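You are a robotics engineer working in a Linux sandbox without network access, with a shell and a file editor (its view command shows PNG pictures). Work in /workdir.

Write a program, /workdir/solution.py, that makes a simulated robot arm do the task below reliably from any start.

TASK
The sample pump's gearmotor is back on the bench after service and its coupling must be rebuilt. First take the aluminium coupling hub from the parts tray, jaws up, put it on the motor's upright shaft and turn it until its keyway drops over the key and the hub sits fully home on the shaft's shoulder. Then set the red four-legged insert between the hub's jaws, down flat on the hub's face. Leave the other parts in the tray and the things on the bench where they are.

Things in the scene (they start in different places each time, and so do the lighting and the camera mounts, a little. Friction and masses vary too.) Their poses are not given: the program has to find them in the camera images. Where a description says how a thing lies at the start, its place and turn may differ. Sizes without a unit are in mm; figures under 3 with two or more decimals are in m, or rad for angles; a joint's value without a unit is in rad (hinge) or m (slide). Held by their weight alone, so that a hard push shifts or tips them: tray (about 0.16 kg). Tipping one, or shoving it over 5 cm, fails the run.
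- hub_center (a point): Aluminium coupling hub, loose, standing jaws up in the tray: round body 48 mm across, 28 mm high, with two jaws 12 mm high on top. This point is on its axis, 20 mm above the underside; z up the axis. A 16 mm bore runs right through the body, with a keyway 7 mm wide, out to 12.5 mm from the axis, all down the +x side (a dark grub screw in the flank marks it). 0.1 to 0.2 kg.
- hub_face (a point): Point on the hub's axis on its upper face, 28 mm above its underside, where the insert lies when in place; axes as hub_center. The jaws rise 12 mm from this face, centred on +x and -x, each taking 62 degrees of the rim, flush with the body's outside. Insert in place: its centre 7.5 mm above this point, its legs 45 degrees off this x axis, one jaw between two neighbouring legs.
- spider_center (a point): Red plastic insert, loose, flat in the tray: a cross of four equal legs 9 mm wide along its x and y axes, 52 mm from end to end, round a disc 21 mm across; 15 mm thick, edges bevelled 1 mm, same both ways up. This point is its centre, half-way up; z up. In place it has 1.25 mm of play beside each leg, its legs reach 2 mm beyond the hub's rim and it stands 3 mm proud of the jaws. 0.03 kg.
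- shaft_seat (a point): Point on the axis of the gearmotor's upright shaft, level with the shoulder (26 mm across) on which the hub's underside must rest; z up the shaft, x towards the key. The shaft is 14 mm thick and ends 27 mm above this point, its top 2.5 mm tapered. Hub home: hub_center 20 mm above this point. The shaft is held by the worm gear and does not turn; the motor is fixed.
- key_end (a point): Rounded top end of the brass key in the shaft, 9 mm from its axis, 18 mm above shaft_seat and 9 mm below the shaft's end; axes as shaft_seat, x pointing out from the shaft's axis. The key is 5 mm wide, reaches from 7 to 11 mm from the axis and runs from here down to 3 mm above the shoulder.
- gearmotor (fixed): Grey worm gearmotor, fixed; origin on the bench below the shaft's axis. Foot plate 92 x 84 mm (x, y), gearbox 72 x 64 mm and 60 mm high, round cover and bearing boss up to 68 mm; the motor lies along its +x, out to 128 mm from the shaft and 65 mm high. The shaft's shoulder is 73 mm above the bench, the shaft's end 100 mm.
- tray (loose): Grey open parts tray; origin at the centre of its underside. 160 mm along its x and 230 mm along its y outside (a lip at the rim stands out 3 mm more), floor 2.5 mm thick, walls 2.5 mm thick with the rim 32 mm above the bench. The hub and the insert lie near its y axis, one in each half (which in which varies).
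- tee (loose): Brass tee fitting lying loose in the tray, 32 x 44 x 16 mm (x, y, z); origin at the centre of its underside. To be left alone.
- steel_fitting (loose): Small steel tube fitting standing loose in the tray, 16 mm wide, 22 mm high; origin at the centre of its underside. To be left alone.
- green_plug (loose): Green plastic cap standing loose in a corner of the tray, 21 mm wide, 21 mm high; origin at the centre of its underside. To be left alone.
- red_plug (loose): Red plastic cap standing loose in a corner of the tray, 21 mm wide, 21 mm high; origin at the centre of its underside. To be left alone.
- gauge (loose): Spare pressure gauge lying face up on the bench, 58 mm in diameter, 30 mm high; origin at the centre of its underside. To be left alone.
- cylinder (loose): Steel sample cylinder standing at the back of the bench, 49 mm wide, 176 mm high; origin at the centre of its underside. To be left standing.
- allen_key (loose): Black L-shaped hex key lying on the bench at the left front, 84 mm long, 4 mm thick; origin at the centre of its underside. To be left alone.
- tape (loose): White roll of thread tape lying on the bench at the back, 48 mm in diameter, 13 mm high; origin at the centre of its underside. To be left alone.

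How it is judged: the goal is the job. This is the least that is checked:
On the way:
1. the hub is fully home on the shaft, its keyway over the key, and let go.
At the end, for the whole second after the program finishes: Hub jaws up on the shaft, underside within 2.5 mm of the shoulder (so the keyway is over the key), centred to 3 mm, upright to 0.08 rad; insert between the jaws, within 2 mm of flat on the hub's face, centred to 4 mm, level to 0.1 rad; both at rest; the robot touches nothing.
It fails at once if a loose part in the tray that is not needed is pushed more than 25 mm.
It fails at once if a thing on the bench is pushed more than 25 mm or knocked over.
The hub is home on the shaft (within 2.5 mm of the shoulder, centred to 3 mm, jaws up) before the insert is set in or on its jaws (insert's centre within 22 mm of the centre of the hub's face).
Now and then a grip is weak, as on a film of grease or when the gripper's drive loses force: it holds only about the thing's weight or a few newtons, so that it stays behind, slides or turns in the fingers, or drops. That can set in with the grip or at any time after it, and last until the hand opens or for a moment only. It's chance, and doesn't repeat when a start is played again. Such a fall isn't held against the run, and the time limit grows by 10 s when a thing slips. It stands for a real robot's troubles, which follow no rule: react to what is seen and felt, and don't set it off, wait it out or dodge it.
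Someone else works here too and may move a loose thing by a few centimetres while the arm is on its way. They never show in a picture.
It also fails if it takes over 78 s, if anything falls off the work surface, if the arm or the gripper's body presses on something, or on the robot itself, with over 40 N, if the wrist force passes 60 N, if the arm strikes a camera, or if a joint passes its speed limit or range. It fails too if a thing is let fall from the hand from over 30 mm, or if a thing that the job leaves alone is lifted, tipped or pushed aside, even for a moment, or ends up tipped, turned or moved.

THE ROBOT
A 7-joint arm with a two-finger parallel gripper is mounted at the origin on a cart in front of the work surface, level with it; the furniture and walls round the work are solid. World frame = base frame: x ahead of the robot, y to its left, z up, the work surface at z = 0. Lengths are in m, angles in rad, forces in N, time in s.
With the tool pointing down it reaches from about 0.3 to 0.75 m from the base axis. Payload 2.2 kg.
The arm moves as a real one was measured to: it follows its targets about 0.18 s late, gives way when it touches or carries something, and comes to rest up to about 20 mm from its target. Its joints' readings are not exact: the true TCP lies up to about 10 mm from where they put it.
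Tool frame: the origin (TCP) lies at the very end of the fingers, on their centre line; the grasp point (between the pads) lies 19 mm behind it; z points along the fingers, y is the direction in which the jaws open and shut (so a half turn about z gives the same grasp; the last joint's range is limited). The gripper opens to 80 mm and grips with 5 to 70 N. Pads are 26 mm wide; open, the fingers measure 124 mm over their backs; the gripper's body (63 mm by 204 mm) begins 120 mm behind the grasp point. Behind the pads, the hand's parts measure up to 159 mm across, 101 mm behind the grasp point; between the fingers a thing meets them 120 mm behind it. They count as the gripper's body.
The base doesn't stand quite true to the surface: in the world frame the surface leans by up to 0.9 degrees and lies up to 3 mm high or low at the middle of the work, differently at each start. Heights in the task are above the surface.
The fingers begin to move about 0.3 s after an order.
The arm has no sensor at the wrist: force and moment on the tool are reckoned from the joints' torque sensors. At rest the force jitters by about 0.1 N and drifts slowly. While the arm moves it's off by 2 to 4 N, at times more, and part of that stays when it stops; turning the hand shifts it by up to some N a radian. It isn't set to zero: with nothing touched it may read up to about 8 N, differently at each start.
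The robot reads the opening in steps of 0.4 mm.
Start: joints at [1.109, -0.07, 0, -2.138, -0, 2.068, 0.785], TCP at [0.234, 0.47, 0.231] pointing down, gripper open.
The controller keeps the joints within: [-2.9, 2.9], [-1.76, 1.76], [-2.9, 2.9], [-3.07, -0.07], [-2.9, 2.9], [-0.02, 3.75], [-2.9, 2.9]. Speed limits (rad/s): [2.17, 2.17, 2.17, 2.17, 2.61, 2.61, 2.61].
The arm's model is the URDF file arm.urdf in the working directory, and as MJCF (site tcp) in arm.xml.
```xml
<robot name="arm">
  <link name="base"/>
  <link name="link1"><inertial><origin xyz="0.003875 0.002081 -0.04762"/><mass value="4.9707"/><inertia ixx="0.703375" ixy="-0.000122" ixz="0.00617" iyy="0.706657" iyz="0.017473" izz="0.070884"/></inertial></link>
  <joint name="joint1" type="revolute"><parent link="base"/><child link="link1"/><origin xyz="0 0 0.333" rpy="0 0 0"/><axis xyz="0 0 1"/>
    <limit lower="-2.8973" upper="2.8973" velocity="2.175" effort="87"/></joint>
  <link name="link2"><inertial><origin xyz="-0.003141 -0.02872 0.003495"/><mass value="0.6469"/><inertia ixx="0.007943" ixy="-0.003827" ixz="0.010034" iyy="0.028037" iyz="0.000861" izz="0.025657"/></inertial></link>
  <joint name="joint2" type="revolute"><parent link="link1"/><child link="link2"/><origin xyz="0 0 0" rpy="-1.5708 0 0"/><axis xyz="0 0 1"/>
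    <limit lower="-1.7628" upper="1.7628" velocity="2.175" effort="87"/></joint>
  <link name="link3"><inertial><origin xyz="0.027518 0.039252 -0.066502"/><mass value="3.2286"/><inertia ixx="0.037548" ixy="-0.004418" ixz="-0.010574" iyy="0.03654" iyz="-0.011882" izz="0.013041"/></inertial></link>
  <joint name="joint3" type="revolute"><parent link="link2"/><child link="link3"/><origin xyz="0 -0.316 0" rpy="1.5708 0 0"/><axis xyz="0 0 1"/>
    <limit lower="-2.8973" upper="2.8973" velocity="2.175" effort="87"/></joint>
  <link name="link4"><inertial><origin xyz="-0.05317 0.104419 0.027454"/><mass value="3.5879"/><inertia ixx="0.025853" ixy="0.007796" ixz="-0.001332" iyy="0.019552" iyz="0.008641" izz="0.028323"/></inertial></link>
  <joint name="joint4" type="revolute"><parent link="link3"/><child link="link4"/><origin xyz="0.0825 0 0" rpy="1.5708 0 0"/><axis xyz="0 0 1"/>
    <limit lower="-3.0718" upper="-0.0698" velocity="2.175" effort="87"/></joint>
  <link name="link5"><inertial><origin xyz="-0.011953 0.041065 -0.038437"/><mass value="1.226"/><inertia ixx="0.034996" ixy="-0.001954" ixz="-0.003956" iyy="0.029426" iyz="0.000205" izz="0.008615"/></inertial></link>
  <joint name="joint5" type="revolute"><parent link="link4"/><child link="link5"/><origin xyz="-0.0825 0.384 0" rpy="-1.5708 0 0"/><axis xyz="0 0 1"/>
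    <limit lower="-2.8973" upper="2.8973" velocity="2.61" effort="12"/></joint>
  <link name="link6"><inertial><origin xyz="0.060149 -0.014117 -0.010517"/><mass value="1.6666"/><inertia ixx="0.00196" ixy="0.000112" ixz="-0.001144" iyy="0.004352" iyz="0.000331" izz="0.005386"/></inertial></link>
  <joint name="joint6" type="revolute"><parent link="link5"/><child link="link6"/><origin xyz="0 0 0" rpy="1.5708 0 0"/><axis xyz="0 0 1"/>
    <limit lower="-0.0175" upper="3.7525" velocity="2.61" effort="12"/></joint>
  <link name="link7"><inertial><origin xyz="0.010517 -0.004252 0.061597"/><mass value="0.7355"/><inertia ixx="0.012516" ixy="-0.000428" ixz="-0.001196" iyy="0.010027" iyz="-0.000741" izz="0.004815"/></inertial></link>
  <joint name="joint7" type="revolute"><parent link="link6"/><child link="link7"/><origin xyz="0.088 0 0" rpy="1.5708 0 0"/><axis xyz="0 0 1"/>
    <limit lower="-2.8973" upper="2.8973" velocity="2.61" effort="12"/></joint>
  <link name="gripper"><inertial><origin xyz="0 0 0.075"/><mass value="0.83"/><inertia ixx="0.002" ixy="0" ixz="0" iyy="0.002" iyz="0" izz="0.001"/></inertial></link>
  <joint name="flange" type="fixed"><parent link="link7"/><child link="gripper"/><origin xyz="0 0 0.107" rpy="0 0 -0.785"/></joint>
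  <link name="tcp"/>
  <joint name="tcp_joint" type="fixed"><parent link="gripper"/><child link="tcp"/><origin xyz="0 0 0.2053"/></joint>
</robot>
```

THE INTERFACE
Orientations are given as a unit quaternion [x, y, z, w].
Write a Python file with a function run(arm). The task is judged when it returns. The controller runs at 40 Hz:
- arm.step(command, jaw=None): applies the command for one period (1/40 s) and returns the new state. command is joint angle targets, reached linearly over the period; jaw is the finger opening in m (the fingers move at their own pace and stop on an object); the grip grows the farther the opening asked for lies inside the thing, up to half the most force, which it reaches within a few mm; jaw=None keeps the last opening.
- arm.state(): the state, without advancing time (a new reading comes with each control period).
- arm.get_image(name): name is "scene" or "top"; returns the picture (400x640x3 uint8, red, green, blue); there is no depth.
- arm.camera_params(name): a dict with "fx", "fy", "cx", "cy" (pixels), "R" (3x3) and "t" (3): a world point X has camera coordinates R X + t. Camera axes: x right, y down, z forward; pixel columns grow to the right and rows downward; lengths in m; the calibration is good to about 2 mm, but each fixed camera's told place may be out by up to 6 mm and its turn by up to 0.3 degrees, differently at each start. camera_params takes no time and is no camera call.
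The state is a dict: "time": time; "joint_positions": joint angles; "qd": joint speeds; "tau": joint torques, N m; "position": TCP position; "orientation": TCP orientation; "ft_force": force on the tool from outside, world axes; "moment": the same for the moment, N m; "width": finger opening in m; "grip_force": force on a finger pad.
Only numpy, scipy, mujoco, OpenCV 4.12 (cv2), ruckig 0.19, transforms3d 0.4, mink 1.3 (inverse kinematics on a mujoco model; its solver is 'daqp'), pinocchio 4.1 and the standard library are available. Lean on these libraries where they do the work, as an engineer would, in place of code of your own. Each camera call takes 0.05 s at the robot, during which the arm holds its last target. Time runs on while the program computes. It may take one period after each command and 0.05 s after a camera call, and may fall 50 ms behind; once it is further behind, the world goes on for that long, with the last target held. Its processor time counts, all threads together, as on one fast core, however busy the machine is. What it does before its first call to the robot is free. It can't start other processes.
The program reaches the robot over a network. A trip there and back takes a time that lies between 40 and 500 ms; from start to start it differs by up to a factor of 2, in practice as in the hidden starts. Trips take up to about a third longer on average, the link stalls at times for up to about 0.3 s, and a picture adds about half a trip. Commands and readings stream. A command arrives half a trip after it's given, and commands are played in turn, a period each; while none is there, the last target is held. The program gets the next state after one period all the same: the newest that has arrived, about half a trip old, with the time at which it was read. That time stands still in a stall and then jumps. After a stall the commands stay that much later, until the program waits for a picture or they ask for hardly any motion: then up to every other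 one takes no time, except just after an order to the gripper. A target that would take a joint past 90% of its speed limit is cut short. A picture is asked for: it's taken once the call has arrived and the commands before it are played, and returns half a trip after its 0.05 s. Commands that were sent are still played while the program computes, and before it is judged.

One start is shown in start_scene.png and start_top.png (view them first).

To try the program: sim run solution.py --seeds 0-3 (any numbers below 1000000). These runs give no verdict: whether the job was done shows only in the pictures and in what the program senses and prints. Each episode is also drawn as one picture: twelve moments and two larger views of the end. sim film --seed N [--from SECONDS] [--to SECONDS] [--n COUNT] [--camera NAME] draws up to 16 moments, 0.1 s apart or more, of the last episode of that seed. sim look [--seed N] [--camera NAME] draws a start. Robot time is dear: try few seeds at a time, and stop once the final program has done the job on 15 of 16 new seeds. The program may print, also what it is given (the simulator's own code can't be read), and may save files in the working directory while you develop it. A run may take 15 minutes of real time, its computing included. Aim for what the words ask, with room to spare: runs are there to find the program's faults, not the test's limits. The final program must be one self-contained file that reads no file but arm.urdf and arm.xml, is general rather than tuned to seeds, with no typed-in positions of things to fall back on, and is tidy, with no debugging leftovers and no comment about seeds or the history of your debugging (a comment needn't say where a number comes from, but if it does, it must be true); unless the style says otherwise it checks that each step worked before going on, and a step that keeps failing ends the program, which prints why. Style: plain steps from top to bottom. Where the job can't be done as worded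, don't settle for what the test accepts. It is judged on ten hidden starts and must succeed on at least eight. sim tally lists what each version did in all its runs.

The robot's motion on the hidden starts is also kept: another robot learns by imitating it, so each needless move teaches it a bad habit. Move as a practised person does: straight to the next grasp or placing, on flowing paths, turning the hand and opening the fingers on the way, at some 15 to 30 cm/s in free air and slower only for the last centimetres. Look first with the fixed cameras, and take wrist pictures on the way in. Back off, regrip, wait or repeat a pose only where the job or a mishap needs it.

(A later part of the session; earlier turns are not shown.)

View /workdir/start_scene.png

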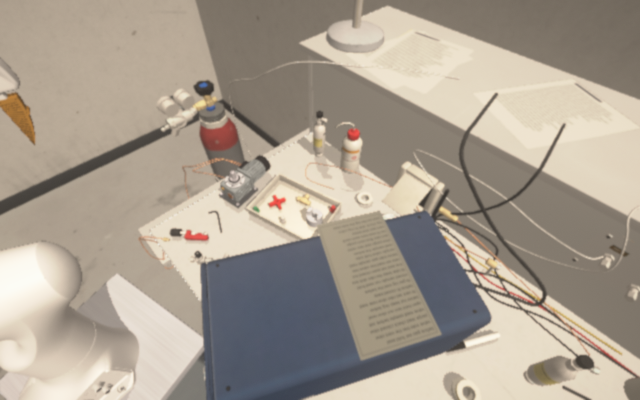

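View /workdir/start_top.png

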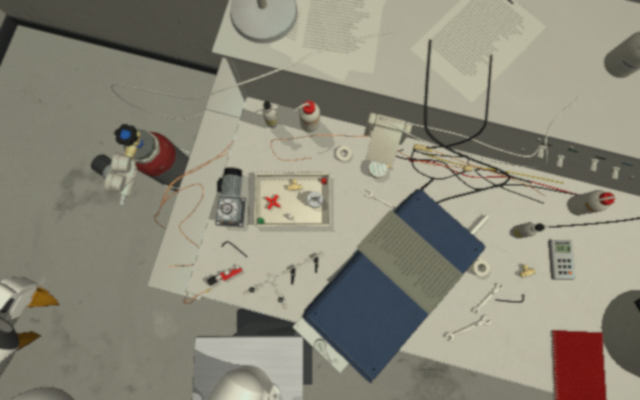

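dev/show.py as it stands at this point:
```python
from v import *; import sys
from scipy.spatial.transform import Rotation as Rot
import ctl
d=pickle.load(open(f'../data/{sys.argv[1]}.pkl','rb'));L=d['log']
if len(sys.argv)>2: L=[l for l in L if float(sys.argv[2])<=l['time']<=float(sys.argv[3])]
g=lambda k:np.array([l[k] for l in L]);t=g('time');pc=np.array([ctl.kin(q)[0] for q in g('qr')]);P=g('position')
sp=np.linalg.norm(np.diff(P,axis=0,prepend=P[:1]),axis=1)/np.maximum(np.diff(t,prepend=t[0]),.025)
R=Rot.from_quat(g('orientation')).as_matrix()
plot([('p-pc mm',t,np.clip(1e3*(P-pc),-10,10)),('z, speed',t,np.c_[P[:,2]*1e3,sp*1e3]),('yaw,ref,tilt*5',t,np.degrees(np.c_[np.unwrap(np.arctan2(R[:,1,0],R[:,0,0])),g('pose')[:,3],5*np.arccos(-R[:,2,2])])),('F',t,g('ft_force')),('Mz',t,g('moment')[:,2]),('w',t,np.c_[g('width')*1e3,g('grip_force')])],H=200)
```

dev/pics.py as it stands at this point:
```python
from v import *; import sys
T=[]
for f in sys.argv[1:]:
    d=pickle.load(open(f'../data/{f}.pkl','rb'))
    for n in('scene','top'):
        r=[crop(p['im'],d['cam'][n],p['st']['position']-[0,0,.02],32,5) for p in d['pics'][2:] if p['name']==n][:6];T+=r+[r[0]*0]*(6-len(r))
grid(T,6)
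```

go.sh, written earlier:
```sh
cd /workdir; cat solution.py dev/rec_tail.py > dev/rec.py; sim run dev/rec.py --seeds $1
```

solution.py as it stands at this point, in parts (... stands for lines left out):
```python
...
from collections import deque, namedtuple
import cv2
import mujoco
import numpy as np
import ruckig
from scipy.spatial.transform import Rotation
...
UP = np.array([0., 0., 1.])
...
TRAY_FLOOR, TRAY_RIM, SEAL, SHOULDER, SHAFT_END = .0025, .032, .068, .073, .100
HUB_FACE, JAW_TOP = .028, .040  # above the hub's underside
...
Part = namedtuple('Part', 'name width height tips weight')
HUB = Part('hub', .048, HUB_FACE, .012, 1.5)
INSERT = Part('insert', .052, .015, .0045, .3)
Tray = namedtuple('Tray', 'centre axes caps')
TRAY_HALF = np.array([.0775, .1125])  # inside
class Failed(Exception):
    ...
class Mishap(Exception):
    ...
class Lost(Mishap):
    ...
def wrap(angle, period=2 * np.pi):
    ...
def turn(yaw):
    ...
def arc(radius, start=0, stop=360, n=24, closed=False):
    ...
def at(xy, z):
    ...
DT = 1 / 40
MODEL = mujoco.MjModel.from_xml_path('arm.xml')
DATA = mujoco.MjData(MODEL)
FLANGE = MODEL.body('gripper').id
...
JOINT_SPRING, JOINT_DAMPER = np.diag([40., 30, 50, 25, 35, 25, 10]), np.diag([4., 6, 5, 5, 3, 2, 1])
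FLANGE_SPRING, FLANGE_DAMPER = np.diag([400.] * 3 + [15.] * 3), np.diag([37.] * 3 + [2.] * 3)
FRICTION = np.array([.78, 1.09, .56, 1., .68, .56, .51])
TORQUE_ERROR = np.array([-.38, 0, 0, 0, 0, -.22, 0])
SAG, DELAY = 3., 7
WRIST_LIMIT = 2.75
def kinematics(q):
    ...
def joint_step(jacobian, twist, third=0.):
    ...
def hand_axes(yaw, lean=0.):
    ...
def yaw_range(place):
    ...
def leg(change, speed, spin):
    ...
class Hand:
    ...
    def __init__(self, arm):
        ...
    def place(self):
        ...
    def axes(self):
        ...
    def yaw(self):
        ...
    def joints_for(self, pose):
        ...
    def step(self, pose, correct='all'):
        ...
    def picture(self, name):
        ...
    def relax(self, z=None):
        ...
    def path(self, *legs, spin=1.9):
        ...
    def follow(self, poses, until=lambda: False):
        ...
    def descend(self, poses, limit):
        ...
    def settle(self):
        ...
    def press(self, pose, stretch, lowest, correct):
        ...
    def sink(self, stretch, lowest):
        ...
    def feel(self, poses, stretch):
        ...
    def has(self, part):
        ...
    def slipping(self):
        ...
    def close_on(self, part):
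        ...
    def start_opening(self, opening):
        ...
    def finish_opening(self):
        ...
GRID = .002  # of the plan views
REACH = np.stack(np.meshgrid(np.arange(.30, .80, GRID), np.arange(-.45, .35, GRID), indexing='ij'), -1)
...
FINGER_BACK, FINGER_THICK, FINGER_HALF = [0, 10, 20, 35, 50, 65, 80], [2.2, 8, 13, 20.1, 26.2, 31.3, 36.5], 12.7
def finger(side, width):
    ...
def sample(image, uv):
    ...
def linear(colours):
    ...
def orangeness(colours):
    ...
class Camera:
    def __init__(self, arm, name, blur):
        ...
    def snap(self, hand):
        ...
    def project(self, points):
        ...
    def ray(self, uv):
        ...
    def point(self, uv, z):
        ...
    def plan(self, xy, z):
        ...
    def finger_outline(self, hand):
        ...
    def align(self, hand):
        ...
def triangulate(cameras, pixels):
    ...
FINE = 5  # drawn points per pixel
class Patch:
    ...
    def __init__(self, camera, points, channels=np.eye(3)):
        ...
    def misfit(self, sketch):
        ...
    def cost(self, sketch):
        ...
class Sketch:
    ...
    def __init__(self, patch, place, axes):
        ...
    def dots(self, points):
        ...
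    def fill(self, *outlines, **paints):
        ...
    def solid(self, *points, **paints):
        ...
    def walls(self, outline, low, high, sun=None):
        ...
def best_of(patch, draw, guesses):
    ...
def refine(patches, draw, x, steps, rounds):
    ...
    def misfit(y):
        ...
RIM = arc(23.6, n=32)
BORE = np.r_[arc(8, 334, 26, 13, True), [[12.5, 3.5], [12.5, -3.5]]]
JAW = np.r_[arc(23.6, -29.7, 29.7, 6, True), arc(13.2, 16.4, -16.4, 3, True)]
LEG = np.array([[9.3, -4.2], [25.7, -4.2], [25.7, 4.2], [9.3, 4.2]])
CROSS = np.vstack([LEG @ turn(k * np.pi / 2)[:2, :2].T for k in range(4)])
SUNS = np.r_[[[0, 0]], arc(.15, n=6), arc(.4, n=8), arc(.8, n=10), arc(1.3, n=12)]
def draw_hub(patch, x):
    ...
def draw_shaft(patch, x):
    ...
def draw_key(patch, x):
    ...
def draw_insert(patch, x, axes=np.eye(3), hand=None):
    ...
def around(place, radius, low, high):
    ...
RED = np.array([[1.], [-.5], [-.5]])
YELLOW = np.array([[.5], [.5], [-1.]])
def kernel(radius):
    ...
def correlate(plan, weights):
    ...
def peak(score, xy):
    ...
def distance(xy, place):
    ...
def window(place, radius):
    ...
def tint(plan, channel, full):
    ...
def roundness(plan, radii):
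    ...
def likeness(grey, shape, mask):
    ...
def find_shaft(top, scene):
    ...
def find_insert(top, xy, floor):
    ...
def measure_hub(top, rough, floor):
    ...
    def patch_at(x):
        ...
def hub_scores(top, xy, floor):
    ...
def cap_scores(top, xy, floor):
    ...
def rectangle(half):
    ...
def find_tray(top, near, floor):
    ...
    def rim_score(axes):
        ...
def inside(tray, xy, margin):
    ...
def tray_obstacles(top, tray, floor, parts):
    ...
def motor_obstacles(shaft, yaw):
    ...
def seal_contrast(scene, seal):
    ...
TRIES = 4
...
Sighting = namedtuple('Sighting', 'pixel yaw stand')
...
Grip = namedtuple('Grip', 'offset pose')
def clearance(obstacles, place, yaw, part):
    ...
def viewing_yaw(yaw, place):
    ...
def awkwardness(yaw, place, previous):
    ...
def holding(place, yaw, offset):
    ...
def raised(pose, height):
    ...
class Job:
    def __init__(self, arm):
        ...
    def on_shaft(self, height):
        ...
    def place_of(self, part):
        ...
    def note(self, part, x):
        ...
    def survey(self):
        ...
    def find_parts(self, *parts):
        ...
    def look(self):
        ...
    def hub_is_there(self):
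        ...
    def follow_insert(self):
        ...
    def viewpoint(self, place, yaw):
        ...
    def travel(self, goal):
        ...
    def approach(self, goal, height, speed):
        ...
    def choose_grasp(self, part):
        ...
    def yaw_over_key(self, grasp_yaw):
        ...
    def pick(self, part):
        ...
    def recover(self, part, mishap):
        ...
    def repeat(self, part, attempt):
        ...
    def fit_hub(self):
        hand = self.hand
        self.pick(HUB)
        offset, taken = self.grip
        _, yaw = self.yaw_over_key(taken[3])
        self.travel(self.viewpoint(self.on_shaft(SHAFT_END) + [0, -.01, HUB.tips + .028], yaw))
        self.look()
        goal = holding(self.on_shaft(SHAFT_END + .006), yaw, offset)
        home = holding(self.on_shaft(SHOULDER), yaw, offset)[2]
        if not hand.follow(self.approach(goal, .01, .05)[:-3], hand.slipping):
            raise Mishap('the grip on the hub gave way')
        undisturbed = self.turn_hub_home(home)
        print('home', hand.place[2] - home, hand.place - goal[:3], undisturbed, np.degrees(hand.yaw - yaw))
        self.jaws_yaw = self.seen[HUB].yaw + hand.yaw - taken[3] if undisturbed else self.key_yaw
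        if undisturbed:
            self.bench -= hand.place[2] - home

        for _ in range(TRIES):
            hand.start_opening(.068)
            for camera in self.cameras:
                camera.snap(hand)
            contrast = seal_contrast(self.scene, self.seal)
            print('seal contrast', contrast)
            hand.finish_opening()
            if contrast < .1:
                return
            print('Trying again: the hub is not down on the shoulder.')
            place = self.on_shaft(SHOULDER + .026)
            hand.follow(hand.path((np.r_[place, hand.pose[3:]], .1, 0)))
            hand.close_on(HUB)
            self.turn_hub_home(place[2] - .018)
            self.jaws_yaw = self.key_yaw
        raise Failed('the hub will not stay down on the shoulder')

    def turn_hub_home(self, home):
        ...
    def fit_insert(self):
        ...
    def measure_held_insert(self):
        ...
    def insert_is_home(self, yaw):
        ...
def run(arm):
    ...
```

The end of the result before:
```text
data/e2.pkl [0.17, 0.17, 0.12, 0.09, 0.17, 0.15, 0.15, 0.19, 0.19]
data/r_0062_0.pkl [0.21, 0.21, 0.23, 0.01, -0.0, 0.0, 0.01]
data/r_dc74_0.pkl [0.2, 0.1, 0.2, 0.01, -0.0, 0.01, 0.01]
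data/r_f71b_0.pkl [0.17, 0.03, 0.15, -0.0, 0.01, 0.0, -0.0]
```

```bash
cd /workdir; sed -i 's/if contrast < .1:/if contrast < .07:/' solution.py; sh dev/go.sh 3-6 | grep -v align
```

```text
seed 3: ran (33.69 s, 0.79 s of it while the program computed)
  peaks (forces smoothed over 0.04 s; joint_speed as a share of its limit): {'wrist_N': 13.94, 'joint_speed': 0.8}
  printed:
    1.1 survey [0.5806 0.04   0.068 ] 325.0 206.7232563075317 [ 0.5271 -0.1211  0.0025] [ 0.5417 -0.2393  0.0025]
    1.1 room 0.01857652652972527 63.56994072755662
    4.8 seal [0.5738 0.0393 0.0628]
    4.8 hub there 0.84925175 0.84925175
    6.8 grip hub [-0.0003 -0.      0.0124] 0.012329127281987658 -0.0026017219353105595
    9.2 seal [0.5723 0.0338 0.0667]
    11.9 sunk 1.3752360739985314e-05
    11.9 home 1.3752360739985314e-05 [-0.0035  0.0004 -0.033 ] True 0.2102458673545272
    12.2 seal contrast -0.0034185648
    12.5 insert [ 0.533  -0.2454 -0.0001] [ 0.5331 -0.2454 -0.0001  0.7355]
    12.5 room 0.023587715959766397 132.14038971897426
    14.9 seal [0.5731 0.0385 0.062 ]
    14.9 insert [ 0.5327 -0.2411 -0.0001] [ 0.5327 -0.2411 -0.0001  0.7367]
    14.9 room 0.023490067324234042 132.20833310671293
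    17.0 grip insert [ 0.0005 -0.      0.0055] 0.005361856236713654 -0.0026154742960505448
    17.4 Trying again: the grip on the insert gave way.
    18.5 room 0.023490067324234042 132.20833310671293
    20.4 seal [0.5736 0.0391 0.0601]
    20.4 insert [ 0.5331 -0.2411 -0.0001] [ 0.5358 -0.2388 -0.0001  0.7359]
    20.4 room 0.022277260766649314 132.1619873338478
    22.6 Trying again: the fingers got no firm grip on the insert.
    23.1 room 0.022277260766649314 132.1619873338478
    25.1 seal [0.5728 0.0388 0.0609]
    25.1 insert [ 0.5349 -0.2387 -0.0001] [ 0.5374 -0.2363 -0.0001  0.7361]
    25.1 room 0.018902804318612982 132.17814562869412
    27.2 grip insert [ 0.0007 -0.      0.0055] 0.005434781757273646 -0.0026154742960505448
    27.4 Trying again: the grip on the insert gave way.
    28.1 room 0.018902804318612982 132.17814562869412
    30.1 seal [0.5741 0.0398 0.0596]
    30.1 insert [ 0.5386 -0.2357 -0.0001] [ 0.5407 -0.2335 -0.0001  0.7285]
    30.1 room 0.018104375605423384 41.73870740477117
    32.3 Stopped: the fingers got no firm grip on the insert, for the last of 4 tries.
    saved r_691e_0
seed 4: ran (23.53 s, 0.89 s of it while the program computed)
  peaks (forces smoothed over 0.04 s; joint_speed as a share of its limit): {'wrist_N': 10.91, 'joint_speed': 0.65}
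  printed:
    1.0 survey [0.624  0.0279 0.068 ] 310.0 337.6126967242079 [ 0.5717 -0.1104  0.0025] [ 0.5601 -0.2274  0.0025]
    1.0 room 0.022961986703780763 99.96521442400575
    5.0 seal [0.6195 0.0252 0.0696]
    5.0 hub there 0.7612025 0.7612025
    7.0 grip hub [-0.0003  0.      0.0114] 0.014715329007969437 0.0007838224837309268
    8.9 seal [0.6202 0.0235 0.0689]
    11.3 sunk -0.0011866818390595807
    11.3 home -0.0011866818390595807 [ 0.0005 -0.0003 -0.0342] True 0.06596271492025535
    11.6 seal contrast -0.0048798323
    11.9 insert [ 0.5559 -0.2313  0.0045] [ 0.5559 -0.2313  0.0045  0.7321]
    11.9 room 0.016291565879719094 41.94654020049702
    14.1 seal [0.6214 0.0273 0.0666]
    14.1 insert [ 0.5578 -0.2289  0.0045] [ 0.5576 -0.2288  0.0045  0.7277]
    14.1 room 0.016569790205432432 41.693432555044694
    16.1 grip insert [-0.0003 -0.      0.0048] 0.009288470519370665 0.0019705043227905075
    18.5 seal [0.621  0.0233 0.0697]
    18.5 held [-0.0003 -0.      0.0048] [-0.0046 -0.0004  0.0054] 1.1311582363029395 [array([40.6848]), array([57.041])]
    20.6 sunk -0.0016123157249971487 [-0.0002 -0.0003 -0.0176]
    22.1 final [-0.0006 -0.0016  0.    ] 0.923538617760193 [60.3053]
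    22.1 The hub is home on the shaft and the insert lies between its jaws.
    saved r_fbf0_0
seed 5: ran (24.06 s, 0.89 s of it while the program computed)
  peaks (forces smoothed over 0.04 s; joint_speed as a share of its limit): {'wrist_N': 12.94, 'joint_speed': 0.85}
  printed:
    1.0 survey [0.6239 0.0515 0.068 ] 300.0 167.26372836879236 [ 0.5691 -0.27    0.0025] [ 0.5531 -0.1413  0.0025]
    1.0 room 0.02565993185187869 -92.11261863253311
    5.2 seal [0.6193 0.0479 0.0662]
    5.2 hub there 0.82644093 0.82644093
    7.2 grip hub [0.0003 0.     0.0117] 0.013289244670004745 -0.0009003688953431385
    9.9 seal [0.6204 0.0438 0.0682]
    12.1 sunk 0.0024369754945515187
    12.1 home 0.0024369754945515187 [-0.0022 -0.0004 -0.0306] True 0.09467077774886008
    12.3 seal contrast 0.022696257
    12.6 insert [ 0.5509 -0.1495 -0.0008] [ 0.5508 -0.1495 -0.0008  0.8138]
    12.6 room 0.006954569193409556 136.62489534522595
    14.7 seal [0.6197 0.0481 0.068 ]
    14.7 insert [ 0.5494 -0.1446 -0.0008] [ 0.5495 -0.1447 -0.0008  0.8112]
    14.7 room 0.006897871127595714 136.47675900486058
    16.7 grip insert [ 0.0004 -0.      0.0048] 0.003921917832083784 -0.0033373443898946573
    19.1 seal [0.6189 0.0443 0.0716]
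    19.1 held [ 0.0004 -0.      0.0048] [ 0.0004 -0.001   0.0032] 0.7099277079247835 [array([141.1138]), array([200.8166])]
    21.1 sunk -0.0031379680445350333 [ 0.0001 -0.0005 -0.0191]
    22.7 final [-0.0002 -0.0011  0.    ] -0.30094167998666255 [134.4536]
    22.7 The hub is home on the shaft and the insert lies between its jaws.
    saved r_f69d_0
seed 6: ran (31.27 s, 2.11 s of it while the program computed)
  peaks (forces smoothed over 0.04 s; joint_speed as a share of its limit): {'wrist_N': 9.26, 'joint_speed': 0.78}
  printed:
    1.0 survey [ 0.651  -0.0011  0.068 ] 0.0 231.73757563197066 [ 0.4967 -0.0834  0.0025] [ 0.5515 -0.1788  0.0025]
    1.0 room 0.019267908740285746 24.008200000491627
    4.4 seal [0.6528 0.0029 0.0533]
    4.4 hub there 0.6791972 0.6791972
    6.3 grip hub [0.0002 0.     0.0115] 0.006675502350636551 -0.0073408461282013365
    8.5 seal [ 0.6378 -0.0118  0.073 ]
    10.8 sunk 0.012787357474238523
    12.0 swept None 0.01282458664406437 22.92674897833665
    13.8 swept caught 0.01280422505256558 -18.767907338519155
    13.8 home 0.01280422505256558 [ 0.0006  0.0001 -0.0202] True -18.767907338519155
    14.0 seal contrast 0.22943717
    14.3 Trying again: the hub is not down on the shoulder.
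    15.3 Trying again: the fingers got no firm grip on the hub.
    18.1 room 0.012709755235650811 40.44522761177044
    21.0 seal [ 0.6358 -0.011   0.0764]
    21.0 hub there 0.39361447 0.54267055
    21.0 Trying again: the hub is not where it was.
    24.0 room 0.05 48.526415864061256
    25.5 seal [ 0.6445 -0.0036  0.0681]
    25.5 hub there 0.185799 0.50004417
    25.5 Trying again: the hub is not where it was.
    27.3 room 0.01345912214740744 35.70302736372879
    30.0 seal [ 0.6457 -0.0015  0.0596]
    30.0 hub there 0.3336414 0.47251487
    30.0 Stopped: the hub is not where it was, for the last of 4 tries.
    saved r_0e09_0
seed 3 drawn, picture: /workdir/pics/film_13_3.png
seed 4 drawn, picture: /workdir/pics/film_13_4.png
seed 5 drawn, picture: /workdir/pics/film_13_5.png
seed 6 drawn, picture: /workdir/pics/film_13_6.png
4 run
```

```bash
cd /workdir/dev; python show.py r_691e_0 15 33; python pics.py r_691e_0 r_0e09_0 r_fbf0_0
```

View /tmp/plot.png

View /tmp/a.png

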